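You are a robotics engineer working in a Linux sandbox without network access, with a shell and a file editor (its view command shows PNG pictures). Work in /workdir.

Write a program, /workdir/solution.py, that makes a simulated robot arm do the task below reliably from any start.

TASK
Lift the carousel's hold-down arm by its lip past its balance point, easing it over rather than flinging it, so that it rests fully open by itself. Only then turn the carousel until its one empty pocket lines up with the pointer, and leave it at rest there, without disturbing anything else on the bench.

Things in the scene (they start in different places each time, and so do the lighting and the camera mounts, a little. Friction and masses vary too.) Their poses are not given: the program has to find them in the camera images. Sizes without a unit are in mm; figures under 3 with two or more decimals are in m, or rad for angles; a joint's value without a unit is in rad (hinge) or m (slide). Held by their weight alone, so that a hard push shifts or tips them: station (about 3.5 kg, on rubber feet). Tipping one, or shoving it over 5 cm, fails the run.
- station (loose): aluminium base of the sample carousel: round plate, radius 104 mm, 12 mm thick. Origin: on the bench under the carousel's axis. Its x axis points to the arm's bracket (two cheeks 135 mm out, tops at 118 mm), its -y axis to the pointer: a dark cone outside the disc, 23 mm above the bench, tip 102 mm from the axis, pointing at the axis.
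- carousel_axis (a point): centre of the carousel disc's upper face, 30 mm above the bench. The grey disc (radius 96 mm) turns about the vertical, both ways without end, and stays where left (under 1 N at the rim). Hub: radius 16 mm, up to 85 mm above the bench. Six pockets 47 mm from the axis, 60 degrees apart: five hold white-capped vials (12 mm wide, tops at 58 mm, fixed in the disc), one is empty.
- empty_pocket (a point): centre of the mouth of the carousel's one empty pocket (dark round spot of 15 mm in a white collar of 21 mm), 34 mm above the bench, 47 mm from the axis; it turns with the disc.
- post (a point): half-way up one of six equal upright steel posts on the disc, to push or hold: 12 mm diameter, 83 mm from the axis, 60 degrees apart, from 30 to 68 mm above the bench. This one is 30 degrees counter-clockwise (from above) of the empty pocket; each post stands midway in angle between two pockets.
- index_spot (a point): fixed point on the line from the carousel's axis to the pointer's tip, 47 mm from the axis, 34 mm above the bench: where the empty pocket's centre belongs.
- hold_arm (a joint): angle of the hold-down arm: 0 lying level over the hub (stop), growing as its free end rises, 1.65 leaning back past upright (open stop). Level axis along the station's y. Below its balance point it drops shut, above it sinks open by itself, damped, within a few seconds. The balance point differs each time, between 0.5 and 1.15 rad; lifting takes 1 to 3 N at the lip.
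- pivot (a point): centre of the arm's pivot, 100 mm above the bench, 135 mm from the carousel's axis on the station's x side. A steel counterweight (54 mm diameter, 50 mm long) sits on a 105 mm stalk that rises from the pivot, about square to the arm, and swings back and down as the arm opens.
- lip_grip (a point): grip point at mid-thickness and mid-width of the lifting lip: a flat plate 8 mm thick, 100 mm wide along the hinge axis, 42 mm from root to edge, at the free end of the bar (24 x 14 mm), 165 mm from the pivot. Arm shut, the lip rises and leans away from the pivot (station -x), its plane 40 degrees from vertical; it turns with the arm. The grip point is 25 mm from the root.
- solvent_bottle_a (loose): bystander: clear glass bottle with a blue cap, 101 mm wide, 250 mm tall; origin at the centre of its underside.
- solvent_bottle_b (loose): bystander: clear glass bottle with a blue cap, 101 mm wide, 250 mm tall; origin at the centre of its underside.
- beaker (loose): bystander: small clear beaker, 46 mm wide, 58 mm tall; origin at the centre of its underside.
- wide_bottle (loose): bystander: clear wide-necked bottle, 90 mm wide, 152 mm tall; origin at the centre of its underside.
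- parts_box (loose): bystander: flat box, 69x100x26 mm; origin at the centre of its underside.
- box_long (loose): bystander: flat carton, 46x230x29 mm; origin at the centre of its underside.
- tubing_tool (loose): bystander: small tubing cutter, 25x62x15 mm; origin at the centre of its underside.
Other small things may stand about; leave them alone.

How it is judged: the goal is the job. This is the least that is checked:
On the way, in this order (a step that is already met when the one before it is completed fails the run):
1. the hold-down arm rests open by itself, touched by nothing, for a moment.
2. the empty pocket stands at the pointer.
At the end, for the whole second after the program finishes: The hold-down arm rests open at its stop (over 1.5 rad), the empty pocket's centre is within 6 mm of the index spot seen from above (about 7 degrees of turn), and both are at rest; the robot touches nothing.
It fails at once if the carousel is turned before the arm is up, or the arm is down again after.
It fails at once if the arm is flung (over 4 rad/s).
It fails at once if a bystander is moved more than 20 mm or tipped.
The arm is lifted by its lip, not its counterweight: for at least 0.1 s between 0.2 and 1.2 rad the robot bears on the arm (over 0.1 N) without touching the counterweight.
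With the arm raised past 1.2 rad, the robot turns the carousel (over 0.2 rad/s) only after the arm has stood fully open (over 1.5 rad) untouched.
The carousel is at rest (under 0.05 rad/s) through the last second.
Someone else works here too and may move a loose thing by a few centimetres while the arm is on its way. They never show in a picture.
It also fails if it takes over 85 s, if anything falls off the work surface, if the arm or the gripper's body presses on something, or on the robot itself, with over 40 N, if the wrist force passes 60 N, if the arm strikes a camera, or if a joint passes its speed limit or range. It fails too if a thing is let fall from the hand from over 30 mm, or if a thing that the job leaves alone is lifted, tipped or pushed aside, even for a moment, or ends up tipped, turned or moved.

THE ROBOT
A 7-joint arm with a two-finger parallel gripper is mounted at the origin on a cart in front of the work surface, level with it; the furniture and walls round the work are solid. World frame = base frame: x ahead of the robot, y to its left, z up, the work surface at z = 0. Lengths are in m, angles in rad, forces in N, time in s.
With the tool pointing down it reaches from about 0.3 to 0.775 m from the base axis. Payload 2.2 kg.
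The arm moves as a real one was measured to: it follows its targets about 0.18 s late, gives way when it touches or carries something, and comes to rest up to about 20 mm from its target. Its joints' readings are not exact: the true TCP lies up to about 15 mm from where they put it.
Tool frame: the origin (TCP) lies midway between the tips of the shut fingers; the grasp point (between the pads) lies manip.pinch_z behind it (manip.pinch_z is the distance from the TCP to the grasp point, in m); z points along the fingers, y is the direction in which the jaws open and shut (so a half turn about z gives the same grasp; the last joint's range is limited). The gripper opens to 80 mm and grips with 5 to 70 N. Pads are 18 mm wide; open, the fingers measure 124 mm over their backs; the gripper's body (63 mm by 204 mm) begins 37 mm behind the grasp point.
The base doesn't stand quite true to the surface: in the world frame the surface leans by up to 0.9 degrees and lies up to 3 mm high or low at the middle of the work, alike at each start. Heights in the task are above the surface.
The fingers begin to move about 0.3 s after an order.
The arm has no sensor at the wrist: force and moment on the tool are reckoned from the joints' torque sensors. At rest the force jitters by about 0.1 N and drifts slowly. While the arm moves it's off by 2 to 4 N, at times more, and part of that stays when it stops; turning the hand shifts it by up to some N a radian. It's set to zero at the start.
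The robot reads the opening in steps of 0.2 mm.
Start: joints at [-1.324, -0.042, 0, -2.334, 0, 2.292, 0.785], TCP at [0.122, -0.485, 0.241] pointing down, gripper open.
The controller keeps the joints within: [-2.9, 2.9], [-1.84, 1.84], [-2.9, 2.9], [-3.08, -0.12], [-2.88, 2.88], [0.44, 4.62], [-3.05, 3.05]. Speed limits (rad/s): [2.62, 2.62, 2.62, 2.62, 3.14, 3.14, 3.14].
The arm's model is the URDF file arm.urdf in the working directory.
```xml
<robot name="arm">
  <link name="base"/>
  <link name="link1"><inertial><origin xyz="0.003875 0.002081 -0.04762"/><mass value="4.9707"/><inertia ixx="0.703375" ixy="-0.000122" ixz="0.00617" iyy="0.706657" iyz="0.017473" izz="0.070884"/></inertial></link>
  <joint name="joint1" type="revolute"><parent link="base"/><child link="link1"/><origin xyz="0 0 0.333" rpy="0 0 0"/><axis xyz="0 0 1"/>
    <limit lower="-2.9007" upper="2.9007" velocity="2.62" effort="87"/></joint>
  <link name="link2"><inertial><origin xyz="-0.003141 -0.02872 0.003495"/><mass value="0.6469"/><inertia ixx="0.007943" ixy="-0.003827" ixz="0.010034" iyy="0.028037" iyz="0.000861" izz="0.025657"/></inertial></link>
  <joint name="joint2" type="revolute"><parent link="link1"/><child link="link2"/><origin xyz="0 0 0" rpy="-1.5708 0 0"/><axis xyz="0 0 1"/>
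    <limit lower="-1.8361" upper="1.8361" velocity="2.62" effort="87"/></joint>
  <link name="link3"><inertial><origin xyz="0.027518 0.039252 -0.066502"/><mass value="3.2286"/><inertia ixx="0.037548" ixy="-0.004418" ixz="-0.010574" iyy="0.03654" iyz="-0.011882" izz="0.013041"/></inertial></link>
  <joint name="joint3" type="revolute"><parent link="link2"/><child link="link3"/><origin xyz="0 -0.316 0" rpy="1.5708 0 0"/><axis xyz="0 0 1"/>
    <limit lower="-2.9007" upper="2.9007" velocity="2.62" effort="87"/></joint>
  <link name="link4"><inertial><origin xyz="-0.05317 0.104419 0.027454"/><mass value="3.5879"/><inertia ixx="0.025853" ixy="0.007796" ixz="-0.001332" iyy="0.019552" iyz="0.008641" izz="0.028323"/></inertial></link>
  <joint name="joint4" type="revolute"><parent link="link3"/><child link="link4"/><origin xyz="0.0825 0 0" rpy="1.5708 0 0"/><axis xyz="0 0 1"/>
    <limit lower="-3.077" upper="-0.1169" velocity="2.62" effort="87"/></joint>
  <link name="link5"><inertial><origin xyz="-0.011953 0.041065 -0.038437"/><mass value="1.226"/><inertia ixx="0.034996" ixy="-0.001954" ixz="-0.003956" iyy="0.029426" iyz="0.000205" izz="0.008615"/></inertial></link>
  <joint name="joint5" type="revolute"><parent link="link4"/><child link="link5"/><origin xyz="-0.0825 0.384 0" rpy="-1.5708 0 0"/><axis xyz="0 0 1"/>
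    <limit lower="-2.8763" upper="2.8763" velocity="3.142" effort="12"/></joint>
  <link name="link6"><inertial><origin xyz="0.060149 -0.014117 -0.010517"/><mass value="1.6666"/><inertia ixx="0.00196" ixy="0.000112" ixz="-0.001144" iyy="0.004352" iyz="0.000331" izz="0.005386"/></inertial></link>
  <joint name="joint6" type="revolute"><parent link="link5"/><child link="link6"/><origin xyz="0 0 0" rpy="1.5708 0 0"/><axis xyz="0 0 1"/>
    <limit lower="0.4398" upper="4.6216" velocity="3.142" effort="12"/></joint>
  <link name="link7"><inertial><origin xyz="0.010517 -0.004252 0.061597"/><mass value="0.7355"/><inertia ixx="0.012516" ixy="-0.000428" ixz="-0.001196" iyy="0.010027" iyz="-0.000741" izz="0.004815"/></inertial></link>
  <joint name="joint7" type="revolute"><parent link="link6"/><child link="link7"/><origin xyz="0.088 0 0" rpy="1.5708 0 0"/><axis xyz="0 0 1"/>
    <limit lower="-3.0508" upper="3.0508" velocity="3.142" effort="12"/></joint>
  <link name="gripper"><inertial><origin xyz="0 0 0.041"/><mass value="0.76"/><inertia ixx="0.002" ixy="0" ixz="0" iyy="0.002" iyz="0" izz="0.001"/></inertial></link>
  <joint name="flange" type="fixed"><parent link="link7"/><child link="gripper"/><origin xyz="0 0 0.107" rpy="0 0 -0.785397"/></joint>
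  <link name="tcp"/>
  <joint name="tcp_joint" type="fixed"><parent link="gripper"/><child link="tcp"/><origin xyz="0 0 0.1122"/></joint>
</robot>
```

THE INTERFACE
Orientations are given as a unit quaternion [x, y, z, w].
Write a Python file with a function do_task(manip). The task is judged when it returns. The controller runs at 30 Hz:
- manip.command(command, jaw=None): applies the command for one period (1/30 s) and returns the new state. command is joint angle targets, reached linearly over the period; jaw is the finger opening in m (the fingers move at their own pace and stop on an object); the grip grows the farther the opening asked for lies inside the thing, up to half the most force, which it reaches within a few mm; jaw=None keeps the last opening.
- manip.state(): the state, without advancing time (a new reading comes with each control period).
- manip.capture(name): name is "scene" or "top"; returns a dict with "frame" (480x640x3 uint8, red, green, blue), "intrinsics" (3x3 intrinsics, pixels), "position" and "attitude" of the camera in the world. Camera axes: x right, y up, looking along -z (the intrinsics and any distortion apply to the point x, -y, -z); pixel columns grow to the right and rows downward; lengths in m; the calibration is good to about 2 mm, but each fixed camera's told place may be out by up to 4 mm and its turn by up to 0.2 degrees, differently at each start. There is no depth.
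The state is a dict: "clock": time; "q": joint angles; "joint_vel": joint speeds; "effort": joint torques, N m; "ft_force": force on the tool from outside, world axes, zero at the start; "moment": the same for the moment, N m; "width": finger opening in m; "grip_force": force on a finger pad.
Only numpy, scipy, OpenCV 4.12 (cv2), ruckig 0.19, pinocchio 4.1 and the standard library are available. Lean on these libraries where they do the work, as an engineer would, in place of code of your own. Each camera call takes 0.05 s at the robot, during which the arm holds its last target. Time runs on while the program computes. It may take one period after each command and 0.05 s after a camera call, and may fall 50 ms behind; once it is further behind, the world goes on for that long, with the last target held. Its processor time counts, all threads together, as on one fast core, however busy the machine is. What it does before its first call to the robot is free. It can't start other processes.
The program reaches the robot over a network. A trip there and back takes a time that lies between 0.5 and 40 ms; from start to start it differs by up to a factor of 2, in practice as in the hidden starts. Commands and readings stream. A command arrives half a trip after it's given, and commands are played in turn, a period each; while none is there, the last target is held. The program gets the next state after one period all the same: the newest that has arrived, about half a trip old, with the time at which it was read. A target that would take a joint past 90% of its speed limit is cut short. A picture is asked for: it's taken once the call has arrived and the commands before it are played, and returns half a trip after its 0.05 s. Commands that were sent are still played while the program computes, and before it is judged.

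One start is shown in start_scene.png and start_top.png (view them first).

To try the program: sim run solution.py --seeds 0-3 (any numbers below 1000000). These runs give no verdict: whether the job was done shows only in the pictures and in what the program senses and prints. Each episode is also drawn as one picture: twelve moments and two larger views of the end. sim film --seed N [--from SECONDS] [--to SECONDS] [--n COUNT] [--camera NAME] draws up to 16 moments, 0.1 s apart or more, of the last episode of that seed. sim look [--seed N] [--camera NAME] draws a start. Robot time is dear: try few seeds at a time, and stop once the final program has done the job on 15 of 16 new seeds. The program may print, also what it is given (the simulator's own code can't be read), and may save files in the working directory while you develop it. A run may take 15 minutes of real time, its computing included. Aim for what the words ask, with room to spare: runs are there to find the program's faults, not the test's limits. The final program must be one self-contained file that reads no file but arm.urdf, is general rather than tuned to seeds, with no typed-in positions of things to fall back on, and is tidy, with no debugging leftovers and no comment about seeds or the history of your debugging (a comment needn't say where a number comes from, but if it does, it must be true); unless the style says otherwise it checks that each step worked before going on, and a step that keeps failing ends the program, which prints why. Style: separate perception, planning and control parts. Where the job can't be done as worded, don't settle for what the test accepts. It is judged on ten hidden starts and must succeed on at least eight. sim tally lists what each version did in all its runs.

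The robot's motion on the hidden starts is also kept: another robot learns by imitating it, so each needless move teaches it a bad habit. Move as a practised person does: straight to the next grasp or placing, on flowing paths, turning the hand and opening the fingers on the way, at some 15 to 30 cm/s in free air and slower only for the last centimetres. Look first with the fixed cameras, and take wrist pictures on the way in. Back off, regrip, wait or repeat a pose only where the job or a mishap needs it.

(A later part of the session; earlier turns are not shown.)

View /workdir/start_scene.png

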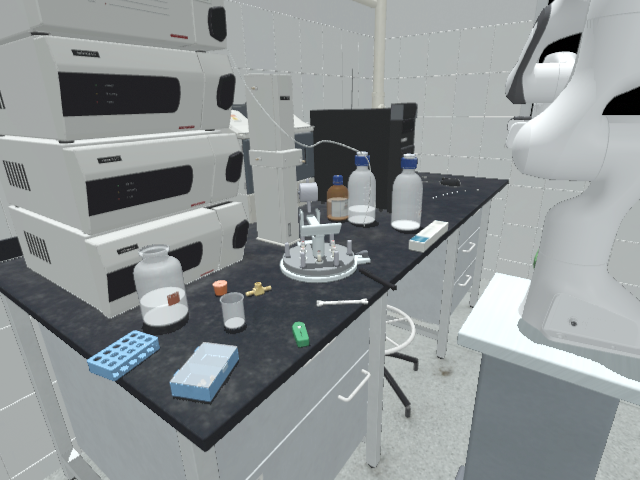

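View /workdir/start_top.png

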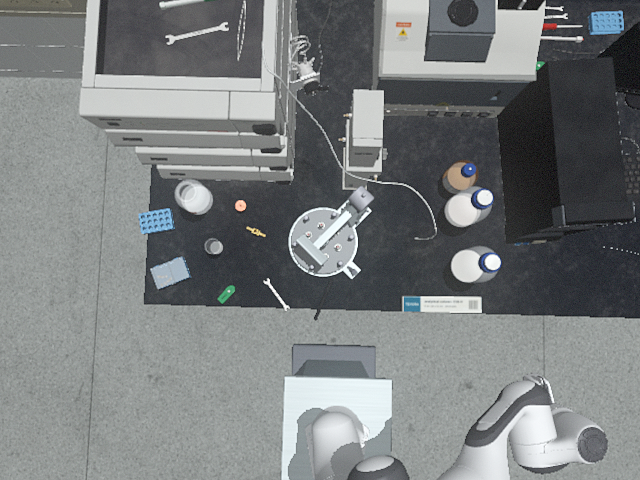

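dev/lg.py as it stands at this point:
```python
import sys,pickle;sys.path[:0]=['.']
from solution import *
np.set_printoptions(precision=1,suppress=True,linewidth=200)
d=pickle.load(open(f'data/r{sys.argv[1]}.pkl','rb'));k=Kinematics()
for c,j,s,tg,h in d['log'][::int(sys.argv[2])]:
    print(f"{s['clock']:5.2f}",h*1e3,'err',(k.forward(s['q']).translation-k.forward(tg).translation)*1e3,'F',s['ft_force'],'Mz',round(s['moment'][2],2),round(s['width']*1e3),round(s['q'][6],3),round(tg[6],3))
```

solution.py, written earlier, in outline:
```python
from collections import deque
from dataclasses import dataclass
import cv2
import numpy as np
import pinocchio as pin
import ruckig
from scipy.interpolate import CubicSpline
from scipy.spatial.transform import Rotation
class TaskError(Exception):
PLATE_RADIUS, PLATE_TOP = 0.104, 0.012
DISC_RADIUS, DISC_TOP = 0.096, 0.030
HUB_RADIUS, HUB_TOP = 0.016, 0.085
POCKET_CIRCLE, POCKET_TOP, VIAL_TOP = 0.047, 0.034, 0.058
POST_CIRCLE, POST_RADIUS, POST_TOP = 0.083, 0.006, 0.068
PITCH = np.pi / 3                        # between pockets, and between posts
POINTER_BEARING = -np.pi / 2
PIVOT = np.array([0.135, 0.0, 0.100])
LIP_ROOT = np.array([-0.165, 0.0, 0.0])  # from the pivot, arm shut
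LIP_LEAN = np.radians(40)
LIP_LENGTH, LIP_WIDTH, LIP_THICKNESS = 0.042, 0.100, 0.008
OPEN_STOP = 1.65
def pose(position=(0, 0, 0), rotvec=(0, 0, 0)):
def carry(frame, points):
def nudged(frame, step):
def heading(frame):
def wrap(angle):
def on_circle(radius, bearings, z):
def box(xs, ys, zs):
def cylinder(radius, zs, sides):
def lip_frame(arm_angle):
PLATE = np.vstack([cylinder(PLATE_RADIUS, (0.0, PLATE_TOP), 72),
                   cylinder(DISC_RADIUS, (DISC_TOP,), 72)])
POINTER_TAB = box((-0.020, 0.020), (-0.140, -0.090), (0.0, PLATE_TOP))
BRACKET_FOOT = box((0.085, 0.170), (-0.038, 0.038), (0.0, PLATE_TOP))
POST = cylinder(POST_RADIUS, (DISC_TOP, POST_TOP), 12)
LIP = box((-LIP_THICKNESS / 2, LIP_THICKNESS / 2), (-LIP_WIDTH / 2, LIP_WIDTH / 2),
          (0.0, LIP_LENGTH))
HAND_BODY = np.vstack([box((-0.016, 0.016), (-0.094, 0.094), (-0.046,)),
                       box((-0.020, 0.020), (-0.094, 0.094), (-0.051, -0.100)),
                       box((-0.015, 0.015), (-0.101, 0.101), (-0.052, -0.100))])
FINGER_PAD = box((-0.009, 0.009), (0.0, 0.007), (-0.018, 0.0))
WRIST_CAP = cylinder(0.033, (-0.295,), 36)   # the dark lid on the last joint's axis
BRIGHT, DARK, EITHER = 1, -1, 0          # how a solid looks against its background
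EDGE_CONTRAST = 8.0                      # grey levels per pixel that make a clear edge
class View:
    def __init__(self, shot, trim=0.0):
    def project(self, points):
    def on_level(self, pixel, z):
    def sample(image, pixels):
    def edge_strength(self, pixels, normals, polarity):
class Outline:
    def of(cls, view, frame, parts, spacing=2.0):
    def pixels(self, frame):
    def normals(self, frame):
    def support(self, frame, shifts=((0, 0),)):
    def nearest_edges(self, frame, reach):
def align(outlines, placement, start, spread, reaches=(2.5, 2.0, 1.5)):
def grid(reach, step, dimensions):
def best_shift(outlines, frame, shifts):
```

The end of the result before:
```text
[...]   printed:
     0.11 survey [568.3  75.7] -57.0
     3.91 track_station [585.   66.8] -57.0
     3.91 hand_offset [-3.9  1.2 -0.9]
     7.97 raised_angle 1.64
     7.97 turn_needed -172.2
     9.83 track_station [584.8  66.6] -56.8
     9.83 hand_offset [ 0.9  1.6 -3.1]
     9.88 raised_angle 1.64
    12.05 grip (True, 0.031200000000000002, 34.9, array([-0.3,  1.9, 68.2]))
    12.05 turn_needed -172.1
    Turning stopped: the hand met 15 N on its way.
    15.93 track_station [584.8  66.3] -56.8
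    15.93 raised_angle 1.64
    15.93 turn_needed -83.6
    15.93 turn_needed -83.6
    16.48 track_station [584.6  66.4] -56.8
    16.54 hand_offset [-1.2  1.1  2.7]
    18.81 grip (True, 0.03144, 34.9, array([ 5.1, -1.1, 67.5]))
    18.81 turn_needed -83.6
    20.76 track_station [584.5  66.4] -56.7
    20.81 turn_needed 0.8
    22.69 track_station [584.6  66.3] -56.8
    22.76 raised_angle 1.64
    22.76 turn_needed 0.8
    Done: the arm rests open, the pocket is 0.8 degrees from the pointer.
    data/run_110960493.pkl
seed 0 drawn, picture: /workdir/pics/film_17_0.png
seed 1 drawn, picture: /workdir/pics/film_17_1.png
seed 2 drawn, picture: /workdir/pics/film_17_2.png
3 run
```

```bash
cd /workdir; python dev/lg.py 0 2 | tail -28; python dev/lg.py 1 2 | awk '$1>11.2 && $1<13.6';python dev/lg.py 1 4 | awk '$1>17.2 && $1<21.6'; python dev/lg.py 2 2 | awk '$1>11.6 && $1<14.2'
```

```bash
cd /workdir; cat > dev/replay.py <<'E'
import sys,pickle;sys.path[:0]=['.']
from solution import *
np.set_printoptions(precision=2,suppress=True,linewidth=200)
K=Kinematics()
def draw(os_,frames,c,h=55,z=6):
    v=os_[0].view;u=c.astype(int)
    im=cv2.resize(v.image.astype('u1')[u[1]-h:u[1]+h,u[0]-h:u[0]+h,::-1],None,fx=z,fy=z,interpolation=cv2.INTER_CUBIC)
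    for o,f in zip(os_,frames):
        for p in o.pixels(f):cv2.circle(im,tuple(((p-u+h+.5)*z).astype(int)),1,(0,0,255),-1)
    return im
def looks(seed):
    d=pickle.load(open(f'data/r{seed}.pkl','rb'));S=d['shots'];P=Perception(None);out=[]
    for i,(n,c,s) in enumerate(S):
        if n!='scene':continue
        P.top,P.scene=View(S[i-1][1]),View(c,P.scene_trim)
        P.survey() if i==1 else P.track_station()
        out.append((P.top,P.scene,P.station,s))
    return P,out
if __name__=='__main__':
  rows=[]
  for seed in sys.argv[1:]:
    P,L=looks(seed);off=np.zeros(3);col=[]
    for T,S,st,s in L[1:]:
        P.top,P.scene,P.station=T,S,st;tool=K.forward(s['q'])
        o_=P.hand_offset(tool,s['width'],off,.024 if not col else .008)
        f=pin.SE3(tool.rotation,tool.translation+o_);os_=[hand_outline(v,f,s['width']) for v in(T,S)]
        print(seed,round(s['clock'],1),o_*1e3,st.actInv(f).translation*1e3,[o.support(f)[0].round(2) for o in os_],[base_outline(v,st).support(st)[0].round(2) for v in(T,S)])
        if len(col)<2:off=o_
        col.append(np.vstack([draw([o],[f],o.view.project(carry(f,[0,0,-.04])),50,5) for o in os_]))
    rows.append(np.hstack((col+col)[:4]))
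  cv2.imwrite('/tmp/a.png',np.vstack(rows[:2]))
E
python dev/replay.py 1 2 3
```

View /tmp/a.png

```text
 0.81 [ 244.4 -514.9  245.3] err [ -8.4 -12.4  -3.1] F [-3.6 -0.9  0.3] Mz 0.09 80 0.652 0.618
 0.88 [ 235.6 -498.6  249.3] err [ -8.  -11.8  -1.7] F [-4.6  0.6  0.3] Mz 0.16 80 0.622 0.591
 0.94 [ 226.9 -483.8  252.6] err [ -8.8 -11.9  -1.2] F [-4.8 -1.1  0.6] Mz 0.15 80 0.592 0.565
 1.01 [ 218.2 -470.1  255.2] err [-10.3 -12.7  -1.5] F [-5.8 -0.9  0.1] Mz 0.2 80 0.564 0.541
 1.07 [ 209.8 -456.7  257.3] err [-11.9 -14.   -2.5] F [-7.3 -1.5 -0. ] Mz 0.23 80 0.538 0.519
 1.14 [ 201.5 -442.8  259.3] err [-13.  -15.4  -3.7] F [-7.2 -2.1  0.2] Mz 0.24 80 0.514 0.498
 1.21 [ 193.  -428.   261.6] err [-13.1 -16.6  -4.7] F [-7.6 -2.7  0.4] Mz 0.28 80 0.493 0.478
 1.27 [ 184.  -412.2  264.3] err [-12.3 -17.3  -5.1] F [-8.2 -2.9  1.3] Mz 0.3 80 0.474 0.46
 1.34 [ 174.4 -395.7  267.5] err [-10.9 -17.4  -4.9] F [-8.3 -3.9  0.8] Mz 0.33 80 0.458 0.443
 1.41 [ 164.1 -379.   271. ] err [ -9.3 -17.2  -4.1] F [-8.4 -3.3  1. ] Mz 0.33 80 0.443 0.426
 1.48 [ 153.1 -362.7  274.3] err [ -8.1 -16.8  -2.9] F [-9.4 -3.9  0.7] Mz 0.36 80 0.428 0.41
 1.54 [ 141.5 -347.2  277.2] err [ -7.4 -16.7  -1.7] F [-8.8 -5.   1. ] Mz 0.37 75 0.413 0.395
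 1.61 [ 129.6 -332.5  279.5] err [ -7.2 -16.9  -0.5] F [-8.9 -5.6  1.1] Mz 0.38 69 0.398 0.38
 1.68 [ 117.3 -318.5  280.9] err [ -7.4 -17.5   0.6] F [-9.8 -5.9  2.1] Mz 0.36 62 0.382 0.365
 1.74 [ 104.7 -304.9  281.2] err [ -7.6 -18.3   1.5] F [-8.2 -6.1  1.7] Mz 0.34 56 0.365 0.349
 1.81 [  91.7 -291.5  280.6] err [ -7.7 -19.1   2.2] F [-9.5 -7.3  2.3] Mz 0.38 49 0.349 0.334
 1.88 [  78.2 -278.1  279.1] err [ -7.5 -19.6   2.8] F [-9.1 -7.7  1.7] Mz 0.36 42 0.333 0.318
 1.94 [  63.9 -264.9  277.1] err [ -7.3 -19.6   3.6] F [-9.5 -7.8  2.3] Mz 0.32 36 0.318 0.303
 2.01 [  49.4 -251.7  274.4] err [ -6.8 -19.1   4.4] F [-10.3  -8.9   3.1] Mz 0.3 29 0.303 0.288
 2.08 [  34.8 -238.4  271. ] err [ -6.  -18.4   4.9] F [-9.9 -9.3  3.4] Mz 0.29 22 0.288 0.273
 2.14 [  20.3 -225.7  266.8] err [ -5.4 -17.7   5.1] F [-9.  -9.6  2.4] Mz 0.28 16 0.274 0.258
 2.21 [   6.2 -213.6  262.2] err [ -5.2 -17.1   5.4] F [-10.2 -10.    3.3] Mz 0.16 9 0.26 0.244
 2.27 [  -7.5 -201.8  256.9] err [ -5.2 -16.6   5.4] F [ -9.6 -10.7   3.7] Mz 0.15 3 0.246 0.232
 2.34 [ -20.8 -190.5  250.9] err [ -5.7 -16.2   5. ] F [ -7.9 -11.3   2.6] Mz 0.22 1 0.233 0.22
 2.41 [ -33.4 -179.3  244.8] err [ 4.9 16.1 -6.2] F [ -8.5 -12.2   3.5] Mz 0.12 0 0.22 0.233
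 2.48 [ -43.6 -171.8  239.1] err [  7.4  28.5 -11.9] F [-6.7 -6.   1.5] Mz 0.38 0 0.223 0.233
 2.54 [ -42.1 -174.8  237.8] err [  5.3  25.9 -13.2] F [-8.3 -8.1  2.1] Mz 0.07 0 0.245 0.233
 2.61 [ -31.  -182.2  240.8] err [  3.2  12.7 -10.2] F [ -7.6 -10.6   3.1] Mz 0.19 0 0.249 0.233
11.25 [-0.4  0.  68.5] err [-0.3  0.2  0.5] F [-7.6  5.5 -0.1] Mz 0.2 60 -1.523 -1.522
11.32 [-0.4  0.  68.5] err [-0.3  0.2  0.5] F [-7.4  5.4 -0. ] Mz 0.19 60 -1.523 -1.522
11.38 [-0.4  0.  68.5] err [-0.3  0.2  0.5] F [-7.2  5.6  0.1] Mz 0.17 57 -1.523 -1.522
11.45 [-0.4  0.  68.5] err [-0.3  0.2  0.5] F [-7.3  5.4  0.2] Mz 0.18 52 -1.523 -1.522
11.52 [-0.4  0.  68.5] err [-0.3  0.2  0.5] F [-7.3  5.4  0.2] Mz 0.18 45 -1.523 -1.522
11.58 [-0.4  0.  68.5] err [-0.3  0.2  0.5] F [-7.2  5.4  0.1] Mz 0.17 38 -1.523 -1.522
11.65 [-0.4  1.5 68.6] err [0.4 1.5 0.6] F [-0.  10.5 -6.3] Mz 0.19 32 -1.523 -1.522
11.72 [-0.4  1.9 68.5] err [0.7 1.8 0.5] F [-9.8  5.8  1.5] Mz 0.24 31 -1.523 -1.522
11.78 [-0.4  1.9 68.5] err [0.7 1.8 0.5] F [-9.8  5.6  1.6] Mz 0.21 31 -1.523 -1.52
11.85 [-0.4  1.9 68.5] err [0.7 1.8 0.5] F [-9.8  5.5  1.8] Mz 0.28 31 -1.523 -1.512
11.92 [-0.4  1.9 68.5] err [0.7 1.8 0.5] F [-8.2  6.8  0.5] Mz 0.27 31 -1.516 -1.495
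11.98 [-0.4  1.9 68.5] err [0.7 1.8 0.5] F [-5.9  8.4 -1. ] Mz 0.32 31 -1.5 -1.464
12.05 [-0.4  2.  68.6] err [0.8 1.9 0.6] F [-3.6  8.9 -2.5] Mz 0.34 31 -1.472 -1.419
12.12 [-0.4  2.4 68.5] err [1.  2.2 0.5] F [-2.9 10.1 -3.5] Mz 0.3 31 -1.429 -1.359
12.18 [-0.3  2.8 68.5] err [1.2 2.5 0.5] F [-3.5 10.  -3.7] Mz 0.41 31 -1.37 -1.288
12.25 [-0.2  3.3 68.5] err [1.6 2.9 0.5] F [-2.6  9.8 -3.6] Mz 0.42 31 -1.297 -1.207
12.32 [-0.1  3.9 68.5] err [2.1 3.3 0.5] F [-2.6 10.6 -4.9] Mz 0.46 31 -1.213 -1.122
12.38 [ 0.1  4.5 68.5] err [2.6 3.7 0.5] F [-1.4 11.6 -4.6] Mz 0.42 31 -1.124 -1.035
12.45 [ 0.4  5.1 68.5] err [3.1 4.  0.5] F [-1.4 12.9 -4.7] Mz 0.48 31 -1.033 -0.948
12.52 [ 0.7  5.6 68.5] err [3.7 4.3 0.5] F [-1.7 12.7 -3.7] Mz 0.6 31 -0.945 -0.862
12.58 [ 1.1  6.1 68.5] err [4.3 4.5 0.5] F [-0.3 13.8 -4.6] Mz 0.57 31 -0.858 -0.775
12.65 [ 1.5  6.6 68.5] err [4.9 4.7 0.5] F [-0.5 13.5 -4.6] Mz 0.67 31 -0.772 -0.688
12.72 [ 1.9  7.1 68.5] err [5.5 4.9 0.5] F [-0.  12.5 -5. ] Mz 0.7 31 -0.687 -0.602
12.78 [ 2.4  7.5 68.6] err [6.1 5.  0.5] F [ 0.9 12.  -6. ] Mz 0.77 31 -0.601 -0.515
12.85 [ 2.9  7.9 68.6] err [6.7 5.  0.5] F [ 2.3 13.  -5.6] Mz 0.74 31 -0.515 -0.428
12.92 [ 3.4  8.2 68.6] err [ 0.3 -0.   0. ] F [ 2.9 12.  -5.7] Mz 0.75 31 -0.429 -0.472
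12.98 [ 3.9  8.5 68.6] err [ 0.9 -0.   0. ] F [ 3.  10.1 -5.2] Mz 0.4 31 -0.346 -0.472
13.05 [ 4.1  8.7 68.6] err [ 1.2 -0.   0.1] F [-3.  11.2 -2.3] Mz 0.5 31 -0.338 -0.472
13.12 [ 3.9  8.6 68.6] err [1. 0. 0.] F [-11.8   9.4   5.3] Mz 0.6 31 -0.397 -0.472
13.18 [ 3.5  8.4 68.6] err [0.5 0.1 0. ] F [-11.8  10.1   4.4] Mz 0.68 31 -0.459 -0.472
13.25 [ 3.3  8.2 68.6] err [0.2 0.1 0. ] F [-9.9 11.2  5.2] Mz 0.57 31 -0.499 -0.472
13.32 [ 3.2  8.2 68.6] err [0.1 0.1 0. ] F [-10.8  10.3   4.9] Mz 0.6 31 -0.512 -0.472
13.38 [ 3.2  8.2 68.6] err [0.1 0.1 0. ] F [-10.6  10.3   4.9] Mz 0.57 31 -0.512 -0.472
13.45 [ 3.2  8.2 68.6] err [0.1 0.1 0. ] F [-10.6  10.2   5. ] Mz 0.59 31 -0.512 -0.472
13.52 [ 3.2  8.2 68.6] err [0.1 0.1 0. ] F [-6.4 10.3 -0.3] Mz 0.63 32 -0.51 -0.472
13.58 [ 3.2  8.1 68.5] err [ 0.1 -0.  -0.1] F [-5.   9.5  0.1] Mz 0.62 37 -0.505 -0.472
17.21 [-0.9 -0.7 68.3] err [-1.2 -0.1  0.3] F [-4.9 11.  -0.1] Mz 0.67 60 -0.481 -0.472
17.34 [-1.  -0.8 68. ] err [-1.3 -0.1 -0. ] F [-4.8 10.  -0.1] Mz 0.65 60 -0.481 -0.472
17.48 [-1.  -0.8 68. ] err [-1.3 -0.1 -0. ] F [-4.5 10.2  0.4] Mz 0.64 60 -0.481 -0.472
17.61 [-1.  -0.8 68. ] err [-1.3 -0.1 -0. ] F [-4.6 10.2  0.5] Mz 0.65 59 -0.481 -0.472
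17.74 [-1.  -0.8 68. ] err [-1.3 -0.1 -0. ] F [-4.7 10.6  0.3] Mz 0.68 48 -0.48 -0.472
17.88 [ 4.   2.1 67.8] err [ 4.5 -0.4 -0.2] F [ 5.4 10.1 -6.8] Mz 0.65 35 -0.48 -0.472
18.01 [ 5.8  3.1 67.7] err [ 6.5 -0.5 -0.4] F [-4.4  9.5  1.1] Mz 0.76 31 -0.479 -0.471
18.14 [ 5.8  3.1 67.7] err [ 6.5 -0.5 -0.4] F [-2.2  8.5  0.9] Mz 0.67 31 -0.469 -0.454
18.27 [ 5.8  3.1 67.7] err [ 6.5 -0.5 -0.4] F [ 1.6 10.2 -3. ] Mz 0.73 31 -0.43 -0.393
18.41 [ 6.   3.2 67.7] err [ 6.8 -0.6 -0.3] F [ 3.   9.8 -5.3] Mz 0.76 31 -0.345 -0.274
18.54 [ 6.4  3.3 67.7] err [ 7.1 -0.7 -0.3] F [ 3.7  9.9 -5.6] Mz 0.79 31 -0.203 -0.114
18.68 [ 6.8  3.4 67.7] err [ 7.6 -0.9 -0.3] F [ 4.9  9.6 -5.4] Mz 0.77 31 -0.026 0.059
18.81 [ 7.4  3.4 67.7] err [ 8.  -1.2 -0.3] F [ 5.5  9.9 -5.2] Mz 0.84 31 0.152 0.232
18.94 [ 7.8  3.3 67.7] err [ 8.3 -1.5 -0.3] F [ 7.2  8.5 -6.5] Mz 0.75 31 0.324 0.406
19.07 [ 8.3  3.1 67.7] err [ 8.6 -1.9 -0.3] F [ 7.9  8.4 -5.6] Mz 0.77 31 0.495 0.573
19.21 [ 8.7  2.9 67.7] err [ 8.8 -2.3 -0.4] F [ 8.3  7.9 -5.9] Mz 0.74 31 0.655 0.708
19.34 [ 8.9  2.7 67.7] err [ 8.9 -2.6 -0.4] F [ 9.7  8.  -5.5] Mz 0.75 31 0.771 0.789
19.48 [ 9.   2.6 67.7] err [ 8.9 -2.8 -0.4] F [ 9.2  6.4 -5.4] Mz 0.61 31 0.822 0.817
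19.61 [ 9.   2.5 67.7] err [ 8.9 -2.8 -0.4] F [ 9.   6.7 -5.5] Mz 0.64 31 0.828 0.82
19.74 [ 9.   2.5 67.7] err [ 9.  -2.8 -0.4] F [ 8.7  6.9 -5.4] Mz 0.63 31 0.828 0.82
19.88 [ 9.   2.5 67.7] err [ 9.  -2.8 -0.4] F [ 8.8  6.9 -5.4] Mz 0.62 31 0.828 0.82
20.01 [ 9.   2.5 67.7] err [ 9.  -2.8 -0.4] F [ 8.7  7.  -5.5] Mz 0.62 31 0.828 0.82
20.14 [ 9.   2.5 67.7] err [ 9.  -2.8 -0.4] F [ 8.5  7.1 -5.5] Mz 0.6 31 0.828 0.82
20.27 [ 9.1  2.5 67.7] err [ 9.  -2.8 -0.4] F [ 8.5  7.3 -5.6] Mz 0.56 31 0.828 0.82
20.41 [ 9.1  2.5 67.7] err [ 9.  -2.8 -0.4] F [ 8.6  7.5 -5.7] Mz 0.57 31 0.828 0.82
20.54 [ 9.1  2.5 67.7] err [ 9.  -2.8 -0.4] F [ 9.   7.2 -5.3] Mz 0.54 31 0.826 0.82
20.68 [ 9.1  2.5 67.7] err [ 9.  -2.8 -0.4] F [ 9.   6.6 -5. ] Mz 0.5 31 0.824 0.82
20.81 [ 9.   2.5 67.7] err [ 9.  -2.8 -0.4] F [ 8.7  6.5 -4.6] Mz 0.49 31 0.823 0.82
20.94 [ 9.   2.5 67.7] err [ 9.  -2.8 -0.4] F [ 8.6  6.8 -5. ] Mz 0.51 31 0.822 0.82
21.07 [ 9.   2.5 67.7] err [ 9.  -2.8 -0.4] F [ 8.7  6.5 -4.9] Mz 0.5 31 0.822 0.82
21.21 [ 8.3  2.5 67.4] err [ 8.3 -2.4 -0.6] F [ 2.2  6.8 -0.4] Mz 0.6 37 0.821 0.82
21.34 [ 6.6  3.2 67.1] err [ 7.2 -0.9 -0.9] F [1.1 8.2 0.3] Mz 0.69 49 0.821 0.82
21.48 [ 5.3  3.3 66.8] err [ 6.2 -0.2 -2.2] F [0.9 8.1 0.8] Mz 0.67 59 0.821 0.82
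11.65 [-0.4 -0.5 68.2] err [-0.6  0.1  0.2] F [-3.8 -0.1  0.1] Mz 0.12 60 -1.213 -1.213
11.72 [-0.4 -0.5 68.2] err [-0.6  0.1  0.2] F [-3.5 -0.2  0.1] Mz 0.11 59 -1.213 -1.213
11.78 [-0.4 -0.5 68.2] err [-0.6  0.1  0.2] F [-3.3 -0.2  0.2] Mz 0.1 54 -1.213 -1.213
11.85 [-0.4 -0.5 68.2] err [-0.6  0.1  0.2] F [-3.2  0.   0.2] Mz 0.13 48 -1.213 -1.213
11.92 [-0.4 -0.5 68.2] err [-0.6  0.1  0.2] F [-3.3 -0.2  0.5] Mz 0.09 42 -1.213 -1.213
11.98 [-0.3  0.2 68.3] err [-0.   0.4  0.3] F [ 1.8  3.8 -4.7] Mz 0.24 35 -1.213 -1.213
12.05 [-0.3  1.9 68.2] err [1.4 1.3 0.2] F [-5.2  1.1  0.6] Mz 0.06 31 -1.213 -1.213
12.12 [-0.4  1.9 68.2] err [1.4 1.3 0.2] F [-5.2  0.5  2.2] Mz 0.07 31 -1.213 -1.213
12.18 [-0.4  1.9 68.2] err [1.4 1.3 0.2] F [-5.2  0.6  2.3] Mz 0.07 31 -1.213 -1.208
12.25 [-0.4  1.9 68.2] err [1.4 1.3 0.2] F [-5.1  0.8  2. ] Mz 0.18 31 -1.212 -1.196
12.32 [-0.4  1.9 68.2] err [1.4 1.3 0.2] F [-3.3  0.9  0.9] Mz 0.15 31 -1.203 -1.172
12.38 [-0.4  1.9 68.2] err [1.4 1.4 0.2] F [ 0.1  2.1 -1.7] Mz 0.25 31 -1.182 -1.135
12.45 [-0.4  2.1 68.2] err [1.6 1.5 0.2] F [ 1.6  3.1 -3.4] Mz 0.3 31 -1.147 -1.082
12.52 [-0.4  2.4 68.2] err [1.9 1.6 0.2] F [ 2.8  2.4 -4.3] Mz 0.22 31 -1.095 -1.016
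12.58 [-0.3  2.9 68.2] err [2.2 1.8 0.2] F [ 2.   1.9 -4.9] Mz 0.19 31 -1.029 -0.939
12.65 [-0.2  3.4 68.2] err [2.7 2.  0.2] F [ 2.5  2.6 -4.1] Mz 0.21 31 -0.949 -0.856
12.72 [-0.   3.9 68.2] err [3.3 2.2 0.2] F [ 3.5  2.9 -4.9] Mz 0.19 31 -0.862 -0.769
12.78 [ 0.2  4.4 68.2] err [3.8 2.3 0.2] F [ 3.1  3.4 -5.3] Mz 0.21 31 -0.771 -0.683
12.85 [ 0.4  5.  68.2] err [4.4 2.3 0.2] F [ 3.6  2.3 -4. ] Mz 0.12 31 -0.681 -0.596
12.92 [ 0.7  5.4 68.2] err [5.  2.4 0.2] F [ 3.5  2.  -4.1] Mz 0.11 31 -0.594 -0.509
12.98 [ 1.1  5.9 68.2] err [5.5 2.3 0.2] F [ 4.1  2.3 -4.6] Mz 0.14 31 -0.508 -0.423
13.05 [ 1.4  6.3 68.2] err [6.  2.2 0.2] F [ 5.   2.9 -4.5] Mz 0.15 31 -0.422 -0.336
13.12 [ 1.9  6.6 68.2] err [6.6 2.1 0.2] F [ 3.9  2.7 -5.3] Mz 0.1 31 -0.336 -0.249
13.18 [ 2.3  7.  68.2] err [7.1 1.9 0.2] F [ 4.6  2.8 -6.1] Mz 0.1 31 -0.25 -0.163
13.25 [ 2.8  7.2 68.2] err [7.6 1.7 0.2] F [ 5.5  3.2 -4.5] Mz 0.14 31 -0.164 -0.076
13.32 [ 3.2  7.5 68.2] err [8.1 1.4 0.2] F [ 6.1  2.7 -5.5] Mz 0.11 31 -0.077 0.011
13.38 [ 3.8  7.7 68.3] err [8.5 1.1 0.2] F [ 5.2  1.8 -5.8] Mz 0.0 31 0.009 0.097
13.45 [ 4.3  7.9 68.3] err [8.9 0.7 0.2] F [ 5.7  2.9 -5.6] Mz 0.05 31 0.096 0.184
13.52 [ 4.8  8.  68.3] err [9.3 0.3 0.2] F [ 6.5  2.1 -5.4] Mz 0.04 31 0.183 0.271
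13.58 [ 5.4  8.  68.3] err [ 9.7 -0.1  0.2] F [ 7.5  1.7 -6.3] Mz 0.06 31 0.27 0.357
13.65 [ 5.9  8.1 68.3] err [10.  -0.5  0.2] F [ 8.4  2.7 -6.4] Mz 0.12 31 0.356 0.444
13.72 [ 6.5  8.  68.3] err [ 0.3 -0.5  0. ] F [ 7.3  2.1 -6.4] Mz 0.01 31 0.443 0.356
13.78 [ 6.9  8.1 68.3] err [ 0.6 -0.8  0. ] F [ 5.1  2.2 -4.7] Mz -0.16 31 0.498 0.356
13.85 [ 6.8  8.2 68.3] err [ 0.6 -0.6  0.1] F [ 0.   1.7 -1.7] Mz -0.12 31 0.468 0.356
13.92 [ 6.5  8.4 68.3] err [ 0.6 -0.3  0.1] F [-5.4  2.2  1.3] Mz -0.01 31 0.401 0.356
13.98 [ 6.1  8.4 68.3] err [0.4 0.  0. ] F [-7.5  3.4  3.4] Mz 0.01 31 0.348 0.356
14.05 [ 6.   8.4 68.3] err [0.3 0.2 0. ] F [-7.2  2.8  3.7] Mz 0.02 31 0.322 0.356
14.12 [ 5.9  8.4 68.3] err [0.3 0.2 0. ] F [-7.2  2.5  4.1] Mz -0.02 31 0.318 0.356
14.18 [ 5.9  8.4 68.3] err [0.3 0.2 0. ] F [-7.1  2.5  4.1] Mz -0.03 31 0.318 0.356
```

```text
1 3.7 [-8.38  2.13 -1.52] [-142.86  -23.84  121.74] [np.float64(0.6), np.float64(0.42)] [np.float64(0.84), np.float64(0.58)]
1 9.4 [-4.07  5.72 -6.97] [  2.21   8.24 128.6 ] [np.float64(0.55), np.float64(0.39)] [np.float64(0.56), np.float64(0.59)]
1 15.1 [-5.2   4.11 -6.02] [ -0.82  -1.78 132.79] [np.float64(0.45), np.float64(0.38)] [np.float64(0.58), np.float64(0.59)]
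1 15.7 [-5.27  4.11 -6.17] [  0.03  -1.39 133.42] [np.float64(0.46), np.float64(0.37)] [np.float64(0.57), np.float64(0.59)]
1 22.7 [-4.79  4.57 -8.91] [ -1.48  -0.94 130.02] [np.float64(0.56), np.float64(0.38)] [np.float64(0.59), np.float64(0.61)]
2 3.8 [-3.85  1.18 -0.86] [-155.87  -32.64  123.33] [np.float64(0.65), np.float64(0.36)] [np.float64(0.82), np.float64(0.56)]
2 9.7 [ 0.92  1.56 -3.19] [  1.76   6.63 131.56] [np.float64(0.52), np.float64(0.54)] [np.float64(0.56), np.float64(0.57)]
2 15.9 [-0.96  1.35  0.87] [ -1.56  -2.91 136.95] [np.float64(0.49), np.float64(0.48)] [np.float64(0.57), np.float64(0.54)]
2 16.5 [-1.31  1.07  2.45] [ -0.76  -2.09 139.69] [np.float64(0.47), np.float64(0.46)] [np.float64(0.55), np.float64(0.54)]
2 20.8 [ 1.92  0.21 -4.75] [ 6.57  2.06 60.14] [np.float64(0.55), np.float64(0.69)] [np.float64(0.6), np.float64(0.55)]
2 22.7 [ 1.05  1.25 -2.85] [  1.67   0.78 127.44] [np.float64(0.55), np.float64(0.53)] [np.float64(0.55), np.float64(0.59)]
3 3.6 [-7.36 -5.2  -2.15] [-150.73   -8.34  121.44] [np.float64(0.63), np.float64(0.44)] [np.float64(0.85), np.float64(0.59)]
3 9.4 [-2.79 -2.45 -6.31] [  1.64   7.49 129.55] [np.float64(0.45), np.float64(0.35)] [np.float64(0.57), np.float64(0.6)]
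3 14.0 [-1.71 -2.73 -9.36] [ 5.32  0.33 63.84] [np.float64(0.53), np.float64(0.37)] [np.float64(0.65), np.float64(0.6)]
3 15.9 [-2.83 -3.24 -7.16] [ -0.66  -2.43 130.8 ] [np.float64(0.54), np.float64(0.44)] [np.float64(0.62), np.float64(0.6)]
```

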